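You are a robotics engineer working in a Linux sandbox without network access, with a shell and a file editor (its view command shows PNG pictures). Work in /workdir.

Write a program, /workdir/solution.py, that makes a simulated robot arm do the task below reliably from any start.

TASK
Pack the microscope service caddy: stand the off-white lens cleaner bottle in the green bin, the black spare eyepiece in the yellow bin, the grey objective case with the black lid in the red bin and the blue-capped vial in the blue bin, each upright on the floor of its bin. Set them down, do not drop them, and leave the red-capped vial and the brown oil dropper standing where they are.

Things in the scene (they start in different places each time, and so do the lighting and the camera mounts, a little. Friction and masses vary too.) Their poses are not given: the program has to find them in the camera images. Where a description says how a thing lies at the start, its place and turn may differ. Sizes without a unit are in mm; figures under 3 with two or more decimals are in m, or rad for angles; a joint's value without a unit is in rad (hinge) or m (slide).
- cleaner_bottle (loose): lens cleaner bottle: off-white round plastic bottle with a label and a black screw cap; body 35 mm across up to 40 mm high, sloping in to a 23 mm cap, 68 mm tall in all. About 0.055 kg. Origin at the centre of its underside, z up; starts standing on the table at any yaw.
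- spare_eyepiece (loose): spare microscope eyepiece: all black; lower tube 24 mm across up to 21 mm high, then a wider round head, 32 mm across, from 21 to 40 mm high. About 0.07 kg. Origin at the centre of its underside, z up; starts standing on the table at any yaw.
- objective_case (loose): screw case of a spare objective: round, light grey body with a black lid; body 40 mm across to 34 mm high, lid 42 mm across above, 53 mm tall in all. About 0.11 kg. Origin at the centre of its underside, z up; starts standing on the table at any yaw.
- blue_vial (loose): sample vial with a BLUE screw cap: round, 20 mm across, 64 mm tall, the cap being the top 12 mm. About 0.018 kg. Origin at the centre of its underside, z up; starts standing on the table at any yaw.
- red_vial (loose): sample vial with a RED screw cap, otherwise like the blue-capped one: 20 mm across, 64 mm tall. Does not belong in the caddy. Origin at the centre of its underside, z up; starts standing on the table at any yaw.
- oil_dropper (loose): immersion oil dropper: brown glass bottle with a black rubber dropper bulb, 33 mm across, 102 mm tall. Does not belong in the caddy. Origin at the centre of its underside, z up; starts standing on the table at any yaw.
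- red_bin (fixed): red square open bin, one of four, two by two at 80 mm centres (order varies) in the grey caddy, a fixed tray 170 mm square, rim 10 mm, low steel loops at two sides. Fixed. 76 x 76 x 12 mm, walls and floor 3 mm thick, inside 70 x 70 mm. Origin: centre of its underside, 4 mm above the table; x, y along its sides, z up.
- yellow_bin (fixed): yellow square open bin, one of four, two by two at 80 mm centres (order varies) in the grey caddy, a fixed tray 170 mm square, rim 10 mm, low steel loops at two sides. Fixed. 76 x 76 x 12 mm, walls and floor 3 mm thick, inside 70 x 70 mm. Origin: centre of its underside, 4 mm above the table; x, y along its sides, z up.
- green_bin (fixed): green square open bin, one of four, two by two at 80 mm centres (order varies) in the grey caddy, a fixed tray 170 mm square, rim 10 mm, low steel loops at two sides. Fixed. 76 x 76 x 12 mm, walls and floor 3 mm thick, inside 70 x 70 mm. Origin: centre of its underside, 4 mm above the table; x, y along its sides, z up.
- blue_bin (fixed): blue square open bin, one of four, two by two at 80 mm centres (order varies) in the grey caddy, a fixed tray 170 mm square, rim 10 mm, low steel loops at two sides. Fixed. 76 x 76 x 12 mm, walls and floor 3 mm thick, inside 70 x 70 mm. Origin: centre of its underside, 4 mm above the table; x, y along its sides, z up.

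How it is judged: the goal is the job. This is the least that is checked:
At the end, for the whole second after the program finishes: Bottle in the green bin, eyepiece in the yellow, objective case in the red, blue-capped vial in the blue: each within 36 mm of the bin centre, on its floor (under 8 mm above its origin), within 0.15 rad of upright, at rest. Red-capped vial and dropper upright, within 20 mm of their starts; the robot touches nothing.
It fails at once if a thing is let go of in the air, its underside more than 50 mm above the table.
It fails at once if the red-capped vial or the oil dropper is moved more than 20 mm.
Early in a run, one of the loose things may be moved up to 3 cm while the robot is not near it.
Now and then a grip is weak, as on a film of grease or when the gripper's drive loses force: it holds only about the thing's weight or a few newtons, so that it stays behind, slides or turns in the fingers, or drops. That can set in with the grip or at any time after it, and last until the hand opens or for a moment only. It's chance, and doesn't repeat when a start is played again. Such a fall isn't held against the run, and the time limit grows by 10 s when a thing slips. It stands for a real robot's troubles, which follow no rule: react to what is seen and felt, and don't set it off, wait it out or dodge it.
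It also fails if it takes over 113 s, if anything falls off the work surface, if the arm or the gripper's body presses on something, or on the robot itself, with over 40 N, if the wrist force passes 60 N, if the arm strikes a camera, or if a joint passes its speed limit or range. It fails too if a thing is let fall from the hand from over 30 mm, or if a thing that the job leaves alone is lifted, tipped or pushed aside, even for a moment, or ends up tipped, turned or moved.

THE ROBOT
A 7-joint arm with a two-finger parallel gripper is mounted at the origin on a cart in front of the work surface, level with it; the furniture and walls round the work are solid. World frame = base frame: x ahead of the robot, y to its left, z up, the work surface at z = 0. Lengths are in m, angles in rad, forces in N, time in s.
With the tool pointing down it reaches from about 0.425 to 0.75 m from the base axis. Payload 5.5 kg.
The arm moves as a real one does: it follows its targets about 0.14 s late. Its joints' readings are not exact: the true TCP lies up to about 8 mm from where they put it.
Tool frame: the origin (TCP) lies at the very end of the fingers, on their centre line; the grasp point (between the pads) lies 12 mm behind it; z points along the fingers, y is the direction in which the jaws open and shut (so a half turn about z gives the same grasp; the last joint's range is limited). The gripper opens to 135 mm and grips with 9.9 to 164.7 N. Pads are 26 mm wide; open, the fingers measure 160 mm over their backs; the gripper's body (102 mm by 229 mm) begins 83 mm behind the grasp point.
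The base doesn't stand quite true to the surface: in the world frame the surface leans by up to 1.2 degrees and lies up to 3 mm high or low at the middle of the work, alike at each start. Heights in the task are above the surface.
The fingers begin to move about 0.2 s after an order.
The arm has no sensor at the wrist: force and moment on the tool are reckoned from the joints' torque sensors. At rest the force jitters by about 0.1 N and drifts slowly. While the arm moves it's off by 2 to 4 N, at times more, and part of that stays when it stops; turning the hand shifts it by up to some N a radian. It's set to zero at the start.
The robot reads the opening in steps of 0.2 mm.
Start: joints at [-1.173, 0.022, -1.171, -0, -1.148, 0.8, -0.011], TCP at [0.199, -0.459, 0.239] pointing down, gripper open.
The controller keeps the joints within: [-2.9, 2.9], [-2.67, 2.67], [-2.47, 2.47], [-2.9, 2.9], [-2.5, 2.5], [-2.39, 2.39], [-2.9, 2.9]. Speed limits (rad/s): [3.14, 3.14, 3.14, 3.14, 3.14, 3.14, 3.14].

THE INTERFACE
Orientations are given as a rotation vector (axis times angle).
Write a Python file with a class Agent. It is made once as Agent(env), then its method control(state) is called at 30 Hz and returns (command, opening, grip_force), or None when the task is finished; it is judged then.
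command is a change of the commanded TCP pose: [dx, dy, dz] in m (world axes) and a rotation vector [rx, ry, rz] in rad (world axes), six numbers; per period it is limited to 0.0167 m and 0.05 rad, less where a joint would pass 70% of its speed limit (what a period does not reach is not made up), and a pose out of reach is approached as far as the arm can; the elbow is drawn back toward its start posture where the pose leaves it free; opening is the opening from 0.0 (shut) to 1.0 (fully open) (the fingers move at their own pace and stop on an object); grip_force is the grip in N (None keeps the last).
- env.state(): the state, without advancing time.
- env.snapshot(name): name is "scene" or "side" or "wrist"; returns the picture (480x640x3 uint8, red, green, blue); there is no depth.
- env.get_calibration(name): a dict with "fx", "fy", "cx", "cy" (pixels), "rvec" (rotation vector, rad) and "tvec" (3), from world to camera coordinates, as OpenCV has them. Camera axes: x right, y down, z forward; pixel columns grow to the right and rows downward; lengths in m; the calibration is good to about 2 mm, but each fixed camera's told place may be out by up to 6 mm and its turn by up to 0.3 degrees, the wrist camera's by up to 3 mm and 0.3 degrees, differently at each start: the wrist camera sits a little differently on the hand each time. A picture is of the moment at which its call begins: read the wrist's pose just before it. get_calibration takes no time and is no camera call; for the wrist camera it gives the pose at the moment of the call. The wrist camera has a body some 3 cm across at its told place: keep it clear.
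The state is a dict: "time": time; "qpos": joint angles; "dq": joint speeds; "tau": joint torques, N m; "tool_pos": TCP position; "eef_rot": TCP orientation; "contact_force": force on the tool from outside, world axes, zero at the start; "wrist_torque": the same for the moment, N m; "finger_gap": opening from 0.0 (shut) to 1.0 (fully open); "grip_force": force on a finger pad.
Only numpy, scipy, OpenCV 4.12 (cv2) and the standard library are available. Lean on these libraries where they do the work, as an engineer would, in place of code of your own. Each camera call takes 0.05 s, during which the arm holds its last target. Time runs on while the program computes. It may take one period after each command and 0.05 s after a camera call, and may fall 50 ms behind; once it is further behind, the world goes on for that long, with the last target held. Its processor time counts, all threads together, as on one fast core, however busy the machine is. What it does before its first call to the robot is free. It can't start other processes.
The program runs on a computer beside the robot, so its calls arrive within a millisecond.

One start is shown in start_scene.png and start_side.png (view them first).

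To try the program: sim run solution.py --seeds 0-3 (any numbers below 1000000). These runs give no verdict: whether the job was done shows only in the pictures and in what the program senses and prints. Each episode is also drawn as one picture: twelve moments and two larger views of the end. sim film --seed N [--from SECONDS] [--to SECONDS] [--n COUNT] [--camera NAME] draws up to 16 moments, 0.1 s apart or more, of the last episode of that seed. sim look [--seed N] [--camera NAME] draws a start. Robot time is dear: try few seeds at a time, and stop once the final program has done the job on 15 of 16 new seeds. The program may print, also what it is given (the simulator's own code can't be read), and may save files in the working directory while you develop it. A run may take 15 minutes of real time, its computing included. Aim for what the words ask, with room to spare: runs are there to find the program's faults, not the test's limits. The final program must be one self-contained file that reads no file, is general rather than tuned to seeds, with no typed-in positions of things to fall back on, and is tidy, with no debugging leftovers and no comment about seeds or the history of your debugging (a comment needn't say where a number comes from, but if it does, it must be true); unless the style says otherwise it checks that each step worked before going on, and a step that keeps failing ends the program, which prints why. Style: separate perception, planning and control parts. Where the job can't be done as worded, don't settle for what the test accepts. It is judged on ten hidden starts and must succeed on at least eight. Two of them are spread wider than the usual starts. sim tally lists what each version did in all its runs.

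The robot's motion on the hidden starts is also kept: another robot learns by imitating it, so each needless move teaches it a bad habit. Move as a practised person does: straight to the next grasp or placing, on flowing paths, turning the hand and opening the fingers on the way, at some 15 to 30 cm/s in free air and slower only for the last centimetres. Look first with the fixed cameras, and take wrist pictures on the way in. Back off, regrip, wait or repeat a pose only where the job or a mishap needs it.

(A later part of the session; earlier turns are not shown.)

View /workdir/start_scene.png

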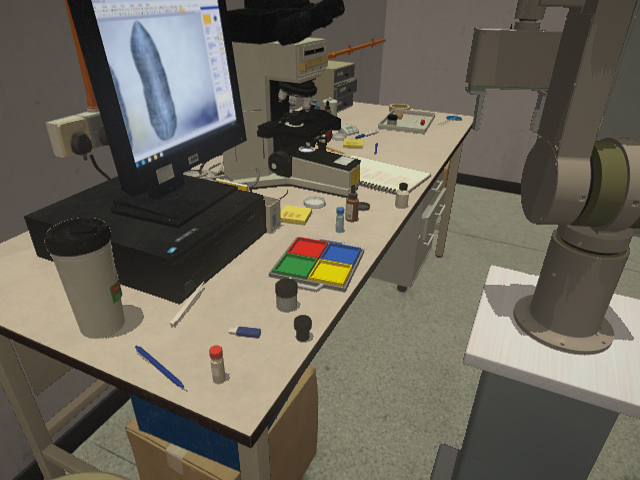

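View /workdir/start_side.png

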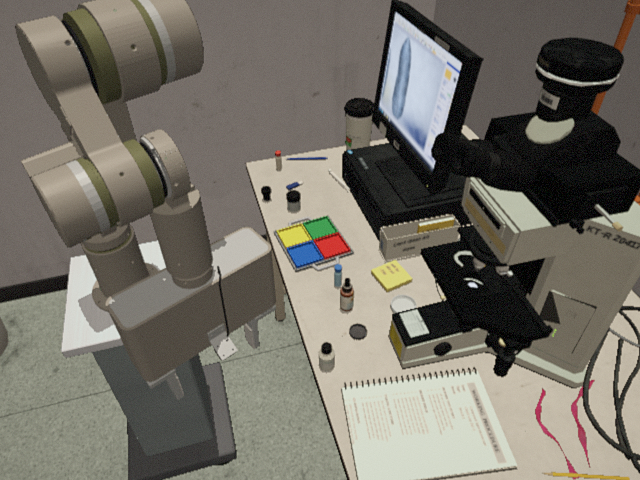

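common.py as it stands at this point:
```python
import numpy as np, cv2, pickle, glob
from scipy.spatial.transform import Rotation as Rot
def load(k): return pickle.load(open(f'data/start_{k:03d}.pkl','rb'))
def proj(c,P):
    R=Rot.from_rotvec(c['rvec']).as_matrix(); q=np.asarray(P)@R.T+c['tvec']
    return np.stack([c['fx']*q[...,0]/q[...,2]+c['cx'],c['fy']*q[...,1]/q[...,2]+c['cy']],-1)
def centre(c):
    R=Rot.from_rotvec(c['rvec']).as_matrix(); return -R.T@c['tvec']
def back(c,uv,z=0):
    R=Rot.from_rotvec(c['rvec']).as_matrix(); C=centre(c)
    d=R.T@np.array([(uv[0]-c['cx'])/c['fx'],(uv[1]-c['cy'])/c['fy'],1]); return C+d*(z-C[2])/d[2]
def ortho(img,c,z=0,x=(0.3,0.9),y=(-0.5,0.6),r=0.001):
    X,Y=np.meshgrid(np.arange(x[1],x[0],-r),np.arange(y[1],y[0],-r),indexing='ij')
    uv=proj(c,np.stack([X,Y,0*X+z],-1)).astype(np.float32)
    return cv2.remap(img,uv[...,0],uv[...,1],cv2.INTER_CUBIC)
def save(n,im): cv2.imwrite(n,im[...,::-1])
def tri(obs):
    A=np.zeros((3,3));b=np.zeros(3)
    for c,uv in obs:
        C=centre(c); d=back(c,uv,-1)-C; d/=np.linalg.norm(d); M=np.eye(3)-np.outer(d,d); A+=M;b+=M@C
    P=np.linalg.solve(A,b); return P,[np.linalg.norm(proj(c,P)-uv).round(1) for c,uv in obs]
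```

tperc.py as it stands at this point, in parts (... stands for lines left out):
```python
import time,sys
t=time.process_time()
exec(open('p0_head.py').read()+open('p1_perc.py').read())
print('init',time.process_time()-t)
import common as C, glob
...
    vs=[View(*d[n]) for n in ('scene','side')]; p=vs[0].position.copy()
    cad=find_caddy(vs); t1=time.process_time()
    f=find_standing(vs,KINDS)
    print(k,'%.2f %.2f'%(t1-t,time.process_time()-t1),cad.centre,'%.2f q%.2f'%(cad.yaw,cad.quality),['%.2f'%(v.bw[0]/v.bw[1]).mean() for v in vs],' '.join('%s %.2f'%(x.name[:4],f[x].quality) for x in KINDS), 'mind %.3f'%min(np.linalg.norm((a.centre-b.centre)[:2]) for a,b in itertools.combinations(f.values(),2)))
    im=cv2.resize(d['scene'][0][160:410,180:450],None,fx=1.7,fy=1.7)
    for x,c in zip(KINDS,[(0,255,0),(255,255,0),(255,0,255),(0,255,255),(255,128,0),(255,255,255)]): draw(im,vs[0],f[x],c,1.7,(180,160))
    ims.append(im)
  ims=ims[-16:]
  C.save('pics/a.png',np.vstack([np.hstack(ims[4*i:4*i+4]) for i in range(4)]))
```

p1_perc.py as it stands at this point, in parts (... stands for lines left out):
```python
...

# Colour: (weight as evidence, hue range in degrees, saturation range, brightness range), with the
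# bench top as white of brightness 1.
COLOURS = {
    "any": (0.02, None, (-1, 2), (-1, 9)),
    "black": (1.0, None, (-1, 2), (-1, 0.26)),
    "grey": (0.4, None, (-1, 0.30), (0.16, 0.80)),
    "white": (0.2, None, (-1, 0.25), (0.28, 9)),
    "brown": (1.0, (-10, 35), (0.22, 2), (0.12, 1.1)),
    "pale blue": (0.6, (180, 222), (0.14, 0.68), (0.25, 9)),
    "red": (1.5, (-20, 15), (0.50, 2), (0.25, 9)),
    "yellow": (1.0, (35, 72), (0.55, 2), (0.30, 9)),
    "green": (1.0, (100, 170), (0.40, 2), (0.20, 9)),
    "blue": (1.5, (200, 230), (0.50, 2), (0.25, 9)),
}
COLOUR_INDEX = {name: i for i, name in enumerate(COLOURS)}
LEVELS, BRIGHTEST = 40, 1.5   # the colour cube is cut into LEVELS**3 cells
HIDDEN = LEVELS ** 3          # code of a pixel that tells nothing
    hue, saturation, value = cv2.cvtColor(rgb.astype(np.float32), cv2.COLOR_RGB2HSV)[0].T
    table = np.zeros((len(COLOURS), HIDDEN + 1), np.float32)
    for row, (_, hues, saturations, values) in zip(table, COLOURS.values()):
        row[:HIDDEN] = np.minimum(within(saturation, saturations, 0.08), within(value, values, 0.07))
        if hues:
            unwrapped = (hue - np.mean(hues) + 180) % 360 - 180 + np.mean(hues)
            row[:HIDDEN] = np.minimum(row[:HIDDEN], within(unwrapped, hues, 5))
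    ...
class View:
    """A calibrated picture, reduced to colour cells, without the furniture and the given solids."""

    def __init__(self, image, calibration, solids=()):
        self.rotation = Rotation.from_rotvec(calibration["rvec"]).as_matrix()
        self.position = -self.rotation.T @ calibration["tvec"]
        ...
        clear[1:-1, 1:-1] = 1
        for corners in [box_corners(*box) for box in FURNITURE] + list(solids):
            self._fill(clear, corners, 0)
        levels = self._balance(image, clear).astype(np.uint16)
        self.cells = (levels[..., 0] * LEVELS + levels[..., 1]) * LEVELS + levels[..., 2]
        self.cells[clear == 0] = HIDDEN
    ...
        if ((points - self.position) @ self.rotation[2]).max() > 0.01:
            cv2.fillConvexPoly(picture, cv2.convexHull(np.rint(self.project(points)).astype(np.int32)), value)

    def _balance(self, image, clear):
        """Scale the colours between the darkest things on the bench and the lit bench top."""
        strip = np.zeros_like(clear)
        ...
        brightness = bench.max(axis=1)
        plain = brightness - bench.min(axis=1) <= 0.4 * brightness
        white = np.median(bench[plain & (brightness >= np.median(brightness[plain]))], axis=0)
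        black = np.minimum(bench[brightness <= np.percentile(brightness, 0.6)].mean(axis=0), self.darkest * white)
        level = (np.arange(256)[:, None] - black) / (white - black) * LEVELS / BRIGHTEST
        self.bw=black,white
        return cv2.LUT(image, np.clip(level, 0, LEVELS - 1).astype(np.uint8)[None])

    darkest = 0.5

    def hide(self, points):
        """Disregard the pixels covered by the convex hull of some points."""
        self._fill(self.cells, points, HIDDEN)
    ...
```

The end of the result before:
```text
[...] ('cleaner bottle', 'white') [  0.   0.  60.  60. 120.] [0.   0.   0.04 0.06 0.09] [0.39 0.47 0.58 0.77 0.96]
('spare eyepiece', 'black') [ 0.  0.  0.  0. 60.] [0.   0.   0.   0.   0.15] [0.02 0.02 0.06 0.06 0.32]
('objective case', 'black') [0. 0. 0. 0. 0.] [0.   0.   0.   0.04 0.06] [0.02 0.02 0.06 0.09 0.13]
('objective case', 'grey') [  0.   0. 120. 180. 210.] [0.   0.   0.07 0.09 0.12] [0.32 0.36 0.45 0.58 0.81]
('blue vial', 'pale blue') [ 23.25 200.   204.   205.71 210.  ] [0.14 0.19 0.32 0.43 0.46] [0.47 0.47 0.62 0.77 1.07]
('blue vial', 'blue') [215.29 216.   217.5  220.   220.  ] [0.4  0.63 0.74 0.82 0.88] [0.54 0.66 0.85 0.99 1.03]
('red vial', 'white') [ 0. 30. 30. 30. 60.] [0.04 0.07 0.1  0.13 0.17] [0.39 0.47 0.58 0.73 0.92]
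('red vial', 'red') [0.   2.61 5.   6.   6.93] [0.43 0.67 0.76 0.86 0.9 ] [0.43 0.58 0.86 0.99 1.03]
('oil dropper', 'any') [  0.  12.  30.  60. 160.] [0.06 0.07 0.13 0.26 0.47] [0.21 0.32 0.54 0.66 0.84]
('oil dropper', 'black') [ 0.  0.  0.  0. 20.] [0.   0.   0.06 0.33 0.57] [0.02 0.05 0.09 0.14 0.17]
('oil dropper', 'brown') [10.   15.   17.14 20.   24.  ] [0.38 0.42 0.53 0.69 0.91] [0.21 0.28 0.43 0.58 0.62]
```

```bash
cd /workdir; python3 - <<'E'
s=open('p1_perc.py').read()
i=s.index('COLOURS = {'); j=s.index('COLOUR_INDEX =')
s=s[:i]+'''COLOURS = {
    "any": (0.02, None, (-1, 2), (0.001, 9)),
    "black": (1.0, None, (-1, 2), (0.001, 0.30)),
    "grey": (0.4, None, (-1, 0.30), (0.16, 0.95)),
    "white": (0.2, None, (-1, 0.28), (0.25, 9)),
    "brown": (1.0, (0, 37), (0.25, 2), (0.10, 1.1)),
    "pale blue": (0.6, (180, 222), (0.11, 0.62), (0.20, 9)),
    "red": (1.5, (-20, 15), (0.45, 2), (0.22, 9)),
    "yellow": (1.0, (35, 72), (0.55, 2), (0.25, 9)),
    "green": (1.0, (100, 170), (0.40, 2), (0.15, 9)),
    "blue": (1.5, (200, 230), (0.48, 2), (0.22, 9)),
}
'''+s[j:]
s=s.replace("within(saturation, saturations, 0.08), within(value, values, 0.07))","within(saturation, saturations, 0.08),\n                                  within(np.log(value), np.log(values), 0.4))")
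s=s.replace("        self.bw=black,white\n","").replace("\n    darkest = 0.5\n","").replace("self.darkest * white","darkest * white").replace("solids=()):","solids=(), darkest=0.5):").replace("_balance(image, clear)","_balance(image, clear, darkest)").replace("_balance(self, image, clear)","_balance(self, image, clear, darkest)")
s+='''def follow_things(view, known):
    """Find known things again in a wrist picture; one that is not where it was is sought further off."""
    seen = {}
    for reach in (0.006, 0.039):
        for kind, sighting in known.items():
            if kind in seen or np.linalg.norm((sighting.centre - view.position)[:2]) > 0.30:
                continue
            if SHAPES[kind].visible_share(view, sighting) < 0.4:
                continue
            fit = refine(view, sighting, reach)
            if fit.quality > 0.5:
                seen[kind] = fit
                hide_thing(view, fit)
    return seen


'''
open('p1_perc.py','w').write(s)
s=open('tperc.py').read().replace("['%.2f'%(v.bw[0]/v.bw[1]).mean() for v in vs],","")
open('tperc.py','w').write(s)
E
cat > p2_plan.py <<'E'
# ======================================================================================
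# Planning
# ======================================================================================

# A hand pose is (x, y, z, yaw, lean, gap). At lean 0 the fingers point down, and the wrist camera
# is on the side opposite to the yaw heading; a positive lean tips the hand toward that heading.
YAW, LEAN, GAP = 3, 4, 5
POSE_METRIC = np.array([1, 1, 1, 0.2, 0.35, 0.0])   # metres of travel that one unit is worth
FULL_GAP, FINGER_THICKNESS = 0.135, 0.014
FINGER_ROOM = 0.024      # how much wider than a thing the fingers open
CARRY_HEIGHT = 0.027     # of a carried thing's underside; low, so that a slip does no harm
HAND_BOXES = np.array([  # in the tool frame; the first is a finger, for a gap of zero
    ((-0.0145, 0.0, -0.095), (0.0145, FINGER_THICKNESS, 0.0)),
    ((-0.068, -0.115, -0.240), (0.051, 0.115, -0.095)),   # gripper body
    ((0.050, -0.037, -0.212), (0.108, 0.037, -0.177)),    # wrist camera
    ((-0.060, -0.060, -0.450), (0.060, 0.060, -0.240)),   # last link of the arm
])


def tool_axes(poses):
    """The tool's rotation matrix for one pose, or for each of many."""
    return Rotation.from_euler("ZY", poses[..., YAW:GAP]).as_matrix() * [-1, 1, -1]


def hand_solids(position, axes, gap):
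    """The corners of both fingers and the gripper's body, in the world."""
    finger = box_corners(*HAND_BOXES[0]) + [0, gap / 2, 0]
    body = box_corners((-0.068, -0.115, -0.180), (0.030, 0.115, -0.090))
    return [corners @ axes.T + position for corners in (finger, finger * [1, -1, 1], body)]


def furniture_points():
    """Points on the furniture's faces next to the work."""
    points = []
    for low, high in FURNITURE:
        high = np.minimum(high, [low[0] + 0.12, 9, 9])
        ticks = [np.linspace(a, b, int((b - a) / 0.03) + 2) for a, b in zip(low, high)]
        box = np.array(list(itertools.product(*ticks)))
        points.append(box[(np.isclose(box, low) | np.isclose(box, high) & [False, True, True]).any(axis=1)])
    return np.vstack(points)


def caddy_points(caddy):
    """Points on the bins' rims, and on a frame round the tray that takes in its loops."""
    def frame(half):
        ticks = square(1, 1 / round(half / 0.012))
        return half * ticks[np.abs(ticks).max(axis=1) > 0.999]

    rims = np.vstack([frame(0.036) + quadrant for quadrant in QUADRANTS])
    loops = frame(0.105)
    return caddy.points(np.vstack([rims, loops[np.abs(loops).min(axis=1) < 0.04]]), BIN_RIM)


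def thing_points(sighting):
    """Points all over a thing, some 12 mm apart."""
    points = [sighting.centre[None] + sighting.axis * sighting.kind.height / 2]
    for band, length in zip(outline(sighting), np.diff([0] + [b[0] for b in sighting.kind.bands])):
        lower, upper = np.split(band, 2)
        points += [lower + share * (upper - lower) for share in np.linspace(0, 1, length // 20 + 2)]
    return np.vstack(points)


FURNITURE_POINTS = furniture_points()


class Obstacles:
    """Points to keep clear of, each with the margin wanted round it."""

    def __init__(self, caddy, things, close_to=None):
        """`close_to` is the kind of thing that the fingers are to pass round."""
        groups = [(FURNITURE_POINTS, 0.015), (caddy_points(caddy), 0.007)]
        groups += [(thing_points(s), 0.006 if s.kind is close_to else 0.014 if s.kind.bin else 0.018)
                   for s in things]
        self.points = np.vstack([points for points, _ in groups]).astype(np.float32)
        self.margins = np.concatenate([np.full(len(points), margin, np.float32) for points, margin in groups])

    def clearance(self, poses, held=None):
        """Room beyond the margins at each pose; `held` is the thing in the hand, in the tool frame."""
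        reach = 0.16 + 0.45 * np.sin(np.abs(poses[:, LEAN]).max())
        near = ((self.points[:, :2] > poses[:, :2].min(axis=0) - reach)
                & (self.points[:, :2] < poses[:, :2].max(axis=0) + reach)).all(axis=1)
        offsets = self.points[near] - poses[:, None, :3].astype(np.float32)
        which, point = np.nonzero(offsets[..., 0] ** 2 + offsets[..., 1] ** 2 < reach ** 2)
        local = (offsets @ tool_axes(poses).astype(np.float32))[which, point]
        x, y, z = local.T
        distance = np.full(len(local), np.inf)
        for index, (low, high) in enumerate(HAND_BOXES):
            across = y if index else np.abs(y) - poses[which, GAP] / 2
            excess = [np.maximum(np.maximum(a - v, v - b), 0) for v, a, b in zip((x, across, z), low, high)]
            distance = np.minimum(distance, excess[0] ** 2 + excess[1] ** 2 + excess[2] ** 2)
        distance = np.sqrt(distance)
        if held is not None:
            relative = local - held.centre
            along = relative @ held.axis
            radial = np.sqrt(np.maximum(np.einsum("ij,ij->i", relative, relative) - along ** 2, 0))
            distance = np.minimum(distance, np.hypot(np.maximum(radial - held.kind.radius, 0),
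                                                     np.maximum(np.abs(along) - held.kind.height / 2, 0)))
        room = np.full(len(poses), 0.05)
        np.minimum.at(room, which, distance - self.margins[near][point])
        return room


def choose_pose(options, costs, obstacles, held=None):
    """The cheapest of some poses, with lack of room at and above each counted in; and its room."""
    options = np.array(options)
    raised = options[None] + np.array([0, 0.025])[:, None, None] * np.eye(6)[2]
    room = obstacles.clearance(raised.reshape(-1, 6), held).reshape(2, -1).min(axis=0)
    best = np.argmin(costs + 8 * np.maximum(0.008 - room, 0) + 40 * np.maximum(-room, 0))
    return options[best], room[best]


def yaw_options(xy, current):
    """Hand turns within the last joint's range at a place, and what each costs."""
    facing = np.arctan2(xy[1], xy[0])
    yaws = current + np.radians(np.arange(-180, 180, 10))
    yaws = yaws[np.abs(yaws - facing) < np.radians(115)]
    return yaws, 0.06 * np.abs(yaws - current) + 0.04 * (yaws - facing / 2) ** 2


def open_gap(kind):
    return 2 * kind.radius + FINGER_ROOM


def plan_grasp(sighting, current_yaw, obstacles):
    """A grasp from above on a standing thing; a higher one if the hand needs the room."""
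    kind = sighting.kind
    yaws, costs = yaw_options(sighting.centre, current_yaw)
    base = sighting.centre - UP * kind.height / 2
    raises = (0.0, 0.006)
    options = [np.r_[base + UP * (kind.grip_height + up), yaw, 0, open_gap(kind)] for up in raises for yaw in yaws]
    return choose_pose(options, np.concatenate([costs + 10 * up for up in raises]), obstacles)


def pose_to_stand(held, spot, yaw, lean, gap):
    """The hand pose that brings a held thing's underside to a spot."""
    pose = np.array([0, 0, 0, yaw, lean, gap])
    pose[:3] = spot - tool_axes(pose) @ (held.centre - held.axis * held.kind.height / 2)
    return pose


def plan_placing(held, spot, current_yaw, obstacles, lean=0.0):
    """A pose that stands a held thing on a spot, with room to open the fingers."""
    yaws, costs = yaw_options(spot, current_yaw)
    options = [pose_to_stand(held, spot, yaw, lean, open_gap(held.kind)) for yaw in yaws]
    return choose_pose(options, costs, obstacles)


def path_lengths(poses):
    return np.r_[0, np.cumsum(np.linalg.norm(np.diff(poses, axis=0) * POSE_METRIC, axis=1))]


def resample(poses, lengths, at):
    return np.stack([np.interp(at, lengths, column) for column in poses.T], axis=-1)


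def round_corners(corners, radius):
    """A smooth, evenly sampled path along a polyline, with the same ends."""
    lengths = path_lengths(corners)
    count = int(lengths[-1] / 0.004) + 3
    poses = resample(corners, lengths, np.linspace(0, lengths[-1], count))
    padded = np.pad(poses, ((count - 1, count - 1), (0, 0)), mode="reflect", reflect_type="odd")
    return ndimage.gaussian_filter1d(padded, min(radius / 0.004, count / 5), axis=0)[count - 1:2 * count - 1]


def shortfall(path, obstacles, held):
    """How far a path cuts into the margins, beyond what its two ends make unavoidable."""
    poses = path[np.linspace(0, len(path) - 1, len(path) // 3 + 2).astype(int)]
    room = obstacles.clearance(poses, held)
    allowed = np.zeros(len(poses))
    for end in (0, -1):
        beside = np.linalg.norm(poses[:, :2] - poses[end, :2], axis=1) < 0.03
        allowed[beside] = np.minimum(allowed[beside], room[end] - 0.001)
    return max((allowed - room).max(), 0.0)


def plan_path(start, goal, rise, drop, obstacles, held=None):
    """The shortest clear arc that leaves upward by `rise` and arrives from `drop` above.

    It may bow sideways or go over things. Height counts dearly while a thing is carried.
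    """
    low_start, low_goal = start[2] + rise, goal[2] + drop
    direction = goal[:2] - start[:2]
    span = np.linalg.norm(direction)
    sideways = unit(np.array([-direction[1], direction[0]]))
    height_cost, radius = (2.0, 0.011) if held else (0.0, 0.018)
    lowest = min(low_start, low_goal)
    tops = [None] + [lowest + up for up in (0.015, 0.03, 0.045, 0.06, 0.08, 0.10, 0.125)]
    bows = [(0.5, 0.5, 0.0)] + [(*shares, side * bow) for shares in ((0.3, 0.7), (0.15, 0.4), (0.6, 0.85))
                                for bow in (0.02, 0.04, 0.065, 0.09) for side in (-1, 1) if bow < 0.45 * span]
    candidates = []
    for top, (first, second, bow) in itertools.product(tops, bows):
        if top is not None and abs(bow) > 0.03:
            continue
        for steep_start, steep_goal in itertools.product(*[(False,) if top is None else (False, True)] * 2):
            shares = np.array([0, 0, first if bow else 0.3, second if bow else 0.7, 1, 1])
            corners = start + shares[:, None] * (goal - start)
            corners[2:4, :2] += bow * sideways
            corners[1:5, 2] = low_start + shares[1:5] * (low_goal - low_start)
            if top is not None:
                lifted = slice(1 if steep_start else 2, 5 if steep_goal else 4)
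                corners[lifted, 2] = np.maximum(corners[lifted, 2], top)
            if bow and not (corners[2:4, 0].min() > 0.425 and corners[2:4, 0].max() < 0.64):
                continue
            cost = path_lengths(corners)[-1] + height_cost * (corners[:, 2].max() - lowest) + 0.3 * abs(bow)
            candidates.append((cost, corners))
    best_cost, best = np.inf, None
    for cost, corners in sorted(candidates, key=lambda candidate: candidate[0]):
        if cost >= best_cost:
            break
        path = round_corners(corners, radius)
        lacking = shortfall(path, obstacles, held)
        if cost + 60 * lacking < best_cost:
            best_cost, best = cost + 60 * lacking, (path, lacking)
    return best


def plan_order(hand_xy, things, caddy, pending):
    """The order of packing with the least empty travel and the fewest things in the way."""
    def in_the_way(start, end, kind, others):
        direction = end - start
        cost = 0.0
        for other, xy in others.items():
            share = np.clip((xy - start) @ direction / max(direction @ direction, 1e-9), 0, 1)
            overlap = kind.radius + other.radius + 0.025 - np.linalg.norm(start + share * direction - xy)
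            cost = max(cost, min(5 * overlap, 4 * other.height))
        return cost

    bins = {kind: caddy.floor(kind.bin)[:2] for kind in pending}

    def cost(order):
        places = {kind: sighting.centre[:2] for kind, sighting in things.items()}
        total, at = 0.0, hand_xy
        for kind in order:
            start = places.pop(kind)
            total += np.linalg.norm(start - at) + in_the_way(start, bins[kind], kind, places)
            at = places[kind] = bins[kind]
        return total

    return min(itertools.permutations(pending), key=cost)


E
cat > p3_ctrl.py <<'E'
# ======================================================================================
# Control
# ======================================================================================

PERIOD = 1 / 30
CRUISE, CREEP = 0.28, 0.018          # m/s
ACCELERATION, TURN_ACCELERATION = 0.8, 0.7
GRIP_FORCE = 14.0
MAX_TRIES = 5


class Motion:
    """Progress along a path at a speed that suits its bends and ends."""

    def __init__(self, path, speed=0.0, end_speed=0.0, gentle_start=0.0):
        self.path, self.lengths = path.copy(), path_lengths(path)
        self.travelled, self.speed = 0.0, speed
        steps = np.maximum(np.diff(self.lengths), 1e-6)
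        tangents = np.diff(path, axis=0) * POSE_METRIC / steps[:, None]
        bend = np.r_[0, np.linalg.norm(np.diff(tangents, axis=0), axis=1) / steps[1:], 0]
        limits = np.minimum(CRUISE, np.sqrt(TURN_ACCELERATION / np.maximum(bend, 1e-3)))
        limits = np.minimum(limits, max(end_speed, 0.03) + 4.0 * (self.lengths[-1] - self.lengths))
        limits[self.lengths < gentle_start] = 0.07
        for i in range(len(limits) - 2, -1, -1):
            limits[i] = min(limits[i], np.sqrt(limits[i + 1] ** 2 + 2 * ACCELERATION * steps[i]))
        self.limits = limits

    @property
    def remaining(self):
        return self.lengths[-1] - self.travelled

    @property
    def goal(self):
        return self.path[-1]

    def ahead(self):
        return self.path[min(np.searchsorted(self.lengths, self.travelled), len(self.path) - 2):]

    def advance(self):
        self.speed = min(self.speed + ACCELERATION * PERIOD, np.interp(self.travelled, self.lengths, self.limits))
        self.travelled = min(self.travelled + self.speed * PERIOD, self.lengths[-1])
        return resample(self.path, self.lengths, self.travelled)

    def shift_goal(self, offset):
        """Bend the rest of the path smoothly to an end that lies a little elsewhere."""
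        share = np.clip((self.lengths - self.travelled) / np.clip(0.6 * self.remaining, 1e-3, 0.08), 0, 1)
        self.path[:, :3] += (share ** 2 * (3 - 2 * share))[:, None] * offset


class Arm:
    """Turns hand poses into commands, and keeps what the robot senses."""

    def __init__(self, env):
        self.env = env
        self.state = env.state()
        axes = self.axes
        self.pose = np.r_[self.position, np.arctan2(-axes[1, 0], -axes[0, 0]), 0, self.gap]
        self.commanded_axes = axes
        self.gripping = False
        self.forces = []

    @property
    def position(self):
        return np.array(self.state["tool_pos"])

    @property
    def axes(self):
        return Rotation.from_rotvec(self.state["eef_rot"]).as_matrix()

    @property
    def gap(self):
        return self.state["finger_gap"] * FULL_GAP

    def sense(self, state):
        self.state = state
        self.forces = self.forces[-9:] + [np.array(state["contact_force"])]

    def push_back(self):
        """The force that has newly come to act on the hand; its slow drift is left out."""
        return self.forces[-1] - np.median(self.forces[:-3] or self.forces, axis=0)

    def command(self, pose=None):
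        pose = self.pose if pose is None else pose
        axes = tool_axes(pose)
        change = np.r_[pose[:3] - self.pose[:3], Rotation.from_matrix(axes @ self.commanded_axes.T).as_rotvec()]
        self.pose, self.commanded_axes = pose.copy(), axes
        return change, 0.0 if self.gripping else min(pose[GAP] / FULL_GAP, 1.0), GRIP_FORCE

    def wait(self, limit, until=lambda: False):
        for _ in range(round(limit / PERIOD)):
            if until():
                return
            yield self.command()

    def follow(self, motion):
        while motion.remaining > 0:
            yield self.command(motion.advance())

    def picture(self, camera):
        """A view through one camera, with the hand blanked out."""
        self.state = self.env.state()
        calibration = self.env.get_calibration(camera)
        solids = hand_solids(self.position, self.axes, self.gap)
        return View(self.env.snapshot(camera), calibration, solids, darkest=0.2 if camera == "wrist" else 0.5)

    def to_tool(self, sighting):
        return replace(sighting, centre=(sighting.centre - self.position) @ self.axes, axis=sighting.axis @ self.axes)

    def to_world(self, held):
        return replace(held, centre=self.position + self.axes @ held.centre, axis=self.axes @ held.axis)


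class Mishap(Exception):
    """A step did not work, and may be tried again."""


class Agent:
    """The task's sequence: look, then fetch and set down each thing, checking every step."""

    def __init__(self, env):
        self.arm = Arm(env)
        self.caddy = None
        self.things = {}     # what stands or lies on the bench or in the bins, by kind
        self.held = None     # the thing in the hand, in the tool frame
        self.astride = None  # the kind of thing that the open fingers are round
        self.steps = self.run()

    def control(self, state):
        self.arm.sense(state)
        return next(self.steps, None)

    def report(self, text):
        print(f"{self.arm.state['time']:6.2f} s  {text}")

    def run(self):
        try:
            self.survey()
            tries = dict.fromkeys(KINDS, 0)
            while pending := [kind for kind in KINDS if kind.bin and not self.is_packed(kind)]:
                kind = plan_order(self.arm.pose[:2], self.things, self.caddy, pending)[0]
                tries[kind] += 1
                if tries[kind] > MAX_TRIES:
                    raise StepFailed(f"the {kind.name} is not packed after {MAX_TRIES} tries")
                try:
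                    yield from self.pack(kind)
                except Mishap as mishap:
                    self.report(f"{kind.name}: {mishap}")
                    yield from self.recover(kind)
            yield from self.withdraw()
            self.report("all four things are packed")
        except StepFailed as failure:
            self.report(f"stopping: {failure}")

    # ---- looking ----

    def survey(self):
        views = [self.arm.picture(camera) for camera in ("scene", "side")]
        self.caddy = find_caddy(views)
        if self.caddy.quality < 0.3:
            raise StepFailed("the caddy is not to be seen")
        self.things = find_standing(views, KINDS)

    def look_from_wrist(self):
        """Update what the wrist camera sees; returns the view and the kinds that were seen."""
        view = self.arm.picture("wrist")
        seen = follow_things(view, {k: s for k, s in self.things.items() if not (k.bin and self.is_packed(k))})
        self.things.update(seen)
        DBG('seen',{k.name[:6]:(s.centre[:2].round(4),round(s.quality,2)) for k,s in seen.items()})
        return seen

    def is_packed(self, kind):
        thing = self.things.get(kind)
        return (thing is not None and thing.upright
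                and np.linalg.norm((thing.centre - self.caddy.floor(kind.bin))[:2]) < 0.022)

    def obstacles(self, *close_to):
        return Obstacles(self.caddy, self.things.values(), close_to)

    # ---- moving ----

    def rise_needed(self):
        """How far the open fingers must go straight up to be clear of the thing they are round."""
        if self.astride not in self.things:
            return 0.0
        thing = self.things[self.astride]
        if np.linalg.norm((thing.centre - self.arm.pose[:3])[:2]) > 0.03:
            return 0.0
        return max(thing_points(thing)[:, 2].max() + 0.014 - self.arm.pose[2], 0.0)

    def route(self, goal, rise, drop, obstacles):
        path, lacking = plan_path(self.arm.pose, goal, rise, drop, obstacles, self.held)
        DBG('route',goal.round(3),'top %.3f len %.3f lack %.4f'%(path[:,2].max(),path_lengths(path)[-1],lacking))
        if lacking > 0.010:
            raise StepFailed("there is no clear way for the hand")
        return path

    def withdraw(self):
        goal = self.arm.pose + np.eye(6)[2] * (self.rise_needed() + 0.03)
        yield from self.arm.follow(Motion(round_corners(np.array([self.arm.pose, goal]), 0.01)))
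        yield from self.arm.wait(0.3)

    # ---- packing one thing ----

    def pack(self, kind):
        yield from self.reach(kind)
        yield from self.grip(kind)
        yield from self.carry(kind)
        yield from self.set_down()
        yield from self.release(kind)

    def plan_reach(self, kind, yaw, speed):
        thing = self.things[kind]
        obstacles = self.obstacles(kind, self.astride)
        others = Obstacles(self.caddy, [s for s in self.things.values() if s.kind is not kind])
        goal, room = plan_grasp(thing, yaw, others)
        DBG('grasp room',round(room,4))
        if room < -0.012:
            raise StepFailed(f"there is no room for the fingers round the {kind.name}")
        drop = thing_points(thing)[:, 2].max() + 0.022 - goal[2]
        return Motion(self.route(goal, self.rise_needed(), drop, obstacles), speed), drop

    def reach(self, kind):
        """Bring the open fingers round a thing, aiming by wrist pictures taken on the way in."""
        arm = self.arm
        motion, drop = self.plan_reach(kind, arm.pose[YAW], 0.0)
        looks, confirmed = [0.15, 0.06, -0.005], False
        while motion.remaining > 0:
            if looks and motion.remaining < drop + looks[0]:
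                looks = [look for look in looks if motion.remaining >= drop + look]
                before = self.things[kind].centre
                confirmed |= kind in self.look_from_wrist()
                offset = self.things[kind].centre - before
                motion.shift_goal(offset)
                obstacles = self.obstacles(kind, self.astride)
                if (shortfall(motion.ahead(), obstacles, None) > 0.005
                        or obstacles.clearance(motion.goal[None])[0] < -0.006):
                    motion, drop = self.plan_reach(kind, motion.goal[YAW], motion.speed)
                if not looks and not confirmed:
                    raise Mishap("not seen on the way in")
            yield arm.command(motion.advance())
        self.astride = kind

    def grip(self, kind):
        arm = self.arm
        arm.gripping = True
        yield from arm.wait(1.0, lambda: arm.state["grip_force"] > 0.8 * GRIP_FORCE)
        yield arm.command()
        DBG('grip gap %.4f f %.1f'%(arm.gap,arm.state['grip_force']),(arm.position-arm.pose[:3]).round(4))
        if abs(arm.gap - 2 * kind.radius) > 0.005:
            raise Mishap(f"the fingers closed to {1000 * arm.gap:.0f} mm")
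        fit = refine(arm.picture("wrist"), self.things.pop(kind), 0.006)
        self.held = arm.to_tool(fit)
        DBG('held',self.held.centre.round(4),round(fit.quality,2))

    def carry(self, kind):
        arm = self.arm
        obstacles = self.obstacles()
        goal, _ = plan_placing(self.held, self.caddy.floor(kind.bin), arm.pose[YAW], obstacles)
        arm.pose[GAP] = goal[GAP] = arm.gap
        goal[2] += 0.004
        motion = Motion(self.route(goal, CARRY_HEIGHT, CARRY_HEIGHT - BIN_FLOOR - 0.002, obstacles), gentle_start=0.015)
        next_look = arm.state["time"] + 0.45
        while motion.remaining > 0:
            if arm.state["time"] > next_look:
                next_look = arm.state["time"] + 0.35
                view = arm.picture("wrist")
                fit = refine(view, arm.to_world(self.held), 0.009)
                DBG('carry',(arm.to_tool(fit).centre-self.held.centre).round(4),round(fit.quality,2),'gap %.4f f %.1f rem %.3f'%(arm.gap,arm.state['grip_force'],motion.remaining))
                if 0.02 < motion.remaining < 0.16:
                    hide_thing(view, fit)
                    caddy = refine_caddy(view, self.caddy)
                    DBG('caddy',(caddy.centre-self.caddy.centre).round(4),round(caddy.yaw-self.caddy.yaw,3),round(caddy.quality,2))
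                    if caddy.quality > 0.3:
                        motion.shift_goal(caddy.floor(kind.bin) - self.caddy.floor(kind.bin))
                        self.caddy = caddy
            if arm.gap < 2 * kind.radius - 0.006:
                raise Mishap("it has dropped")
            if motion.remaining < 0.02 and arm.push_back()[2] > 6:
                return
            yield arm.command(motion.advance())

    def set_down(self):
        """Creep down until the thing is felt to stand."""
        arm = self.arm
        start = arm.pose[2]
        lowest = arm.pose[2] - 0.014
        while arm.push_back()[2] < 4 and arm.pose[2] > lowest:
            yield arm.command(arm.pose - np.eye(6)[2] * CREEP * PERIOD)
        DBG('touch %.4f cmd %.4f'%(arm.position[2]-start+.004,arm.pose[2]-start+.004),arm.push_back().round(1))
        pose = arm.pose.copy()
        pose[2] = arm.position[2]
        yield arm.command(pose)

    def release(self, kind):
        arm = self.arm
        self.things[kind], self.held, self.astride = arm.to_world(self.held), None, kind
        closed = arm.gap
        arm.gripping, arm.pose[GAP] = False, open_gap(kind)
        yield from arm.wait(1.0, lambda: arm.gap > closed + 0.004)

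    def recover(self, kind):
        yield from self.arm.wait(1.0)
        self.arm.picture("wrist")
        raise StepFailed("no recovery")
E
sed -i 's/def __init__(self, caddy, things, close_to=None)/def __init__(self, caddy, things, close_to=())/; s/s.kind is close_to/s.kind in close_to/; s/`close_to` is the kind of thing/`close_to` are the kinds of thing/' p2_plan.py
cat > build.sh <<'E'
cat p0_head.py p1_perc.py p2_plan.py p3_ctrl.py > full.py
grep -v '^\s*DBG(' full.py > solution.py
(cat full.py; cat harness.py) > dev.py
E
cat > harness.py <<'E'

import pickle, hashlib, os
_A=Agent; _L={'pics':[],'log':[],'dbg':[]}; _cur=[None]
def DBG(*a):
    _L['dbg'].append('%6.2f '%_cur[0].state['time']+' '.join(str(x) for x in a).replace('array','').replace('np.float64',''))
class _Env:
    def __init__(s,e): s.e=e
    def state(s): s.st=s.e.state(); return s.st
    def get_calibration(s,n): s.c=s.e.get_calibration(n); return s.c
    def snapshot(s,n):
        im=s.e.snapshot(n); _L['pics'].append((n,s.st,im,s.c)); return im
class Agent(_A):
    def __init__(s,env):
        for v in _L.values(): v.clear()
        super().__init__(_Env(env)); _cur[0]=s.arm
    def report(s,t): DBG('REPORT',t); super().report(t)
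    def control(s,st):
        try: r=super().control(st)
        except Exception:
            import traceback; traceback.print_exc(); print(traceback.format_exc()); r=None
        _L['log'].append((st,s.arm.pose.copy()))
        if r is None or (np.linalg.norm(st['contact_force'])>45 and not getattr(s,'d',0)):
            s.d=1
            k=hashlib.md5(_L['pics'][0][2].tobytes()).hexdigest()[:6]; pickle.dump(_L,open(f'runs/{k}.pkl','wb')); print('log',k)
            open(f'runs/{k}.txt','w').write('\n'.join(_L['dbg'])+'\n')
        return r
E
mkdir -p runs; sh build.sh;  OMP_NUM_THREADS=1 python3 tperc.py; sim run dev.py --seeds 0; cat runs/*.txt
```

```text
init 1.6165758529999998
0 0.07 0.35 [0.502 0.038] -0.20 q0.88 clea 0.79 spar 0.66 obje 0.75 blue 0.50 red  0.65 oil  0.66 mind 0.071
1 0.06 0.27 [0.523 0.019] 0.17 q0.89 clea 0.55 spar 0.67 obje 0.76 blue 0.53 red  0.69 oil  0.64 mind 0.084
2 0.07 0.34 [0.524 0.061] -0.16 q0.88 clea 0.67 spar 0.65 obje 0.70 blue 0.58 red  0.70 oil  0.65 mind 0.068
3 0.07 0.39 [0.514 0.041] 0.05 q0.91 clea 0.52 spar 0.72 obje 0.85 blue 0.59 red  0.66 oil  0.65 mind 0.057
4 0.07 0.28 [ 0.512 -0.006] -0.16 q0.90 clea 0.75 spar 0.79 obje 0.84 blue 0.54 red  0.65 oil  0.68 mind 0.120
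5 0.06 0.26 [0.518 0.106] -0.05 q0.86 clea 0.71 spar 0.68 obje 0.78 blue 0.61 red  0.64 oil  0.34 mind 0.089
6 0.06 0.27 [0.533 0.015] -0.07 q0.87 clea 0.61 spar 0.65 obje 0.76 blue 0.43 red  0.64 oil  0.33 mind 0.083
7 0.06 0.42 [ 0.492 -0.068] -0.10 q0.88 clea 0.65 spar 0.74 obje 0.88 blue 0.28 red  0.43 oil  0.42 mind 0.061
8 0.06 0.30 [ 0.528 -0.006] 0.12 q0.83 clea 0.82 spar 0.76 obje 0.76 blue 0.36 red  0.74 oil  0.44 mind 0.069
9 0.06 0.30 [0.511 0.036] -0.14 q0.90 clea 0.70 spar 0.36 obje 0.80 blue 0.68 red  0.71 oil  0.47 mind 0.065
10 0.07 0.36 [0.51  0.025] 0.11 q0.90 clea 0.83 spar 0.69 obje 0.80 blue 0.36 red  0.65 oil  0.61 mind 0.055
11 0.06 0.27 [0.534 0.011] -0.18 q0.90 clea 0.78 spar 0.70 obje 0.75 blue 0.58 red  0.82 oil  0.72 mind 0.122
12 0.06 0.35 [ 0.526 -0.003] -0.13 q0.86 clea 0.71 spar 0.23 obje 0.79 blue 0.42 red  0.42 oil  0.62 mind 0.058
13 0.07 0.34 [0.527 0.058] 0.15 q0.90 clea 0.78 spar 0.67 obje 0.80 blue 0.60 red  0.69 oil  0.49 mind 0.077
14 0.06 0.35 [ 0.491 -0.006] -0.10 q0.90 clea 0.74 spar 0.65 obje 0.78 blue 0.47 red  0.63 oil  0.68 mind 0.067
15 0.06 0.36 [0.515 0.08 ] -0.18 q0.88 clea 0.71 spar 0.65 obje 0.77 blue 0.46 red  0.53 oil  0.64 mind 0.061
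seed 0: ran (27.1 s, 0.8 s of it while the program computed)
  peaks (forces smoothed over 0.04 s; joint_speed as a share of its limit): {'wrist_N': 23.7, 'joint_speed': 0.23}
  printed:
     25.73 s  all four things are packed
    log 7248bd
seed 0 drawn, picture: /workdir/pics/film_19_0.png
1 run
  0.05 grasp room 0.0102
  0.05 route [ 0.466 -0.369  0.025 -1.162  0.     0.066] top 0.238 len 0.371 lack 0.0000
  1.25 seen {'object': (([ 0.4756, -0.3791]), (0.76)), 'oil dr': (([ 0.4762, -0.2617]), (0.79)), 'blue v': (([ 0.472 , -0.1887]), (0.63))}
  1.63 seen {'object': (([ 0.4781, -0.3806]), (0.83)), 'oil dr': (([ 0.4767, -0.2607]), (0.84))}
  1.95 seen {'object': (([ 0.4776, -0.3806]), (0.94)), 'oil dr': (([ 0.4767, -0.2602]), (0.85))}
  2.90 grip gap 0.0418 f 14.0 [ 0.0005 -0.0002  0.0008]
  2.90 held [ 0.0006 -0.0009 -0.0037] 0.66
  2.90 route [ 0.472  0.086  0.034 -0.638  0.     0.042] top 0.152 len 0.585 lack 0.0000
  3.37 carry [0. 0. 0.] 0.66 gap 0.0418 f 14.0 rem 0.573
  3.75 carry [-0.0002  0.0005 -0.    ] 0.67 gap 0.0418 f 14.0 rem 0.511
  4.13 carry [0. 0. 0.] 0.67 gap 0.0418 f 14.0 rem 0.434
  4.52 carry [-0.  0.  0.] 0.67 gap 0.0418 f 14.0 rem 0.358
  4.90 carry [-0.0003  0.0004 -0.    ] 0.67 gap 0.0418 f 14.0 rem 0.268
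  5.28 carry [-0.  0.  0.] 0.67 gap 0.0418 f 14.0 rem 0.174
  5.63 carry [ 0.     -0.0007  0.    ] 0.65 gap 0.0418 f 14.0 rem 0.090
  5.63 caddy [ 0.012 -0.002] 0.005 0.83
  6.02 carry [ 0. -0. -0.] 0.65 gap 0.0418 f 14.0 rem 0.018
  6.80 touch -0.0007 cmd -0.0038 [-0.8 -0.2  5.6]
  7.10 grasp room -0.0015
  7.10 route [ 0.604  0.254  0.023 -0.115  0.     0.055] top 0.072 len 0.293 lack 0.0000
  7.80 seen {'spare ': (([0.629 , 0.2679]), (0.78))}
  7.80 grasp room -0.003
  7.80 route [0.629 0.268 0.023 0.234 0.    0.055] top 0.069 len 0.242 lack 0.0000
  8.38 seen {}
  8.73 seen {'cleane': (([0.495, 0.399]), (0.8)), 'spare ': (([0.6275, 0.2694]), (0.88))}
  9.58 grip gap 0.0302 f 14.0 [ 0.0006 -0.0008  0.0012]
  9.58 held [-0.0001 -0.0012  0.0052] 0.88
  9.58 route [0.466 0.006 0.037 0.583 0.    0.03 ] top 0.055 len 0.389 lack 0.0000
 10.03 carry [-0.  0.  0.] 0.87 gap 0.0302 f 14.0 rem 0.360
 10.42 carry [ 0. -0.  0.] 0.83 gap 0.0302 f 14.0 rem 0.288
 10.80 carry [0. 0. 0.] 0.87 gap 0.0302 f 14.0 rem 0.195
 11.18 carry [0. 0. 0.] 0.88 gap 0.0302 f 14.0 rem 0.107
 11.18 caddy [0.    0.002] 0.015 0.65
 11.53 carry [-0. -0.  0.] 0.86 gap 0.0302 f 14.0 rem 0.053
 11.53 caddy [ 0.    -0.002] -0.02 0.48
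 11.92 carry [0.0001 0.0007 0.    ] 0.83 gap 0.0302 f 14.0 rem 0.007
 12.57 touch 0.0008 cmd -0.0038 [-1.9  1.3 17.6]
 12.87 grasp room 0.0003
 12.87 route [ 0.472 -0.189  0.028  0.234  0.     0.044] top 0.084 len 0.275 lack 0.0000
 13.37 seen {}
 13.75 seen {'blue v': (([ 0.4755, -0.1882]), (0.89))}
 14.10 seen {'oil dr': (([ 0.4802, -0.2602]), (0.77)), 'blue v': (([ 0.476 , -0.1872]), (0.86))}
 15.12 grip gap 0.0193 f 14.0 [ 0.0002 -0.0002  0.0007]
 15.12 held [ 0.     -0.0014 -0.0053] 0.56
 15.12 route [0.561 0.069 0.038 0.234 0.    0.019] top 0.056 len 0.301 lack 0.0000
 15.57 carry [-0.0005 -0.0001 -0.    ] 0.56 gap 0.0193 f 14.0 rem 0.273
 15.95 carry [-0.0005 -0.0001  0.    ] 0.56 gap 0.0193 f 14.0 rem 0.200
 16.33 carry [-0.0005 -0.0001  0.    ] 0.55 gap 0.0193 f 14.0 rem 0.107
 16.33 caddy [0. 0.] 0.005 0.35
 16.72 carry [-0.0005 -0.0001  0.    ] 0.55 gap 0.0193 f 14.0 rem 0.026
 16.72 caddy [0.    0.001] 0.0 0.53
 17.10 carry [ 0.  0. -0.] 0.55 gap 0.0193 f 14.0 rem 0.001
 17.65 touch -0.0011 cmd -0.0044 [-0.8 -0.3  5.4]
 17.95 grasp room 0.05
 17.95 route [0.495 0.399 0.019 0.234 0.    0.059] top 0.088 len 0.434 lack 0.0000
 19.05 seen {'cleane': (([0.497, 0.4  ]), (0.94)), 'red vi': (([0.425 , 0.2617]), (0.91))}
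 19.40 seen {'cleane': (([0.497 , 0.3985]), (0.94)), 'red vi': (([0.425 , 0.2592]), (0.9))}
 19.75 seen {'cleane': (([0.497 , 0.3975]), (0.81)), 'red vi': (([0.425 , 0.2572]), (0.94))}
 20.83 grip gap 0.0341 f 14.0 [ 0.0004 -0.0003  0.0008]
 20.83 held [-0.0009 -0.0009 -0.0132] 0.55
 20.83 route [ 0.545 -0.009  0.033  0.234  0.     0.034] top 0.106 len 0.476 lack 0.0000
 21.32 carry [-0. -0.  0.] 0.55 gap 0.0341 f 14.0 rem 0.454
 21.70 carry [-0.  0.  0.] 0.55 gap 0.0341 f 14.0 rem 0.392
 22.08 carry [0.0005 0.0001 0.    ] 0.55 gap 0.0341 f 14.0 rem 0.299
 22.47 carry [0.0005 0.0001 0.    ] 0.55 gap 0.0341 f 14.0 rem 0.206
 22.85 carry [0.0005 0.0001 0.    ] 0.55 gap 0.0341 f 14.0 rem 0.114
 22.85 caddy [ 0.0005 -0.001 ] -0.005 0.47
 23.23 carry [ 0.0005  0.0001 -0.    ] 0.55 gap 0.0341 f 14.0 rem 0.045
 23.23 caddy [0.     0.0015] 0.0 0.43
 23.62 carry [ 0.  0. -0.] 0.55 gap 0.0341 f 14.0 rem 0.005
 24.33 touch -0.0022 cmd -0.0056 [-1.6  2.4 16.1]
 25.73 REPORT all four things are packed
```

View /workdir/pics/film_19_0.png

```bash
cd /workdir; cat > show.py <<'E'
import sys; from common import *
L=pickle.load(open(f'runs/{sys.argv[1]}.pkl','rb')); t0,t1=float(sys.argv[2]),float(sys.argv[3]); stp=int(sys.argv[4]) if len(sys.argv)>4 else 1
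P=[p for p in L['pics'] if t0<=p[1]['time']<=t1][::stp][:20]; ims=[]
for n,st,im,c in P:
    im=cv2.resize(im[:400],None,fx=.7,fy=.7); cv2.putText(im,'%.2f'%st['time'],(5,20),0,.6,(255,255,0),2); ims.append(im)
while len(ims)%4: ims.append(0*ims[0])
save('pics/a.png',np.vstack([np.hstack(ims[i:i+4]) for i in range(0,len(ims),4)]))
E
python3 show.py 7248bd 7 18
```

View /workdir/pics/a.png

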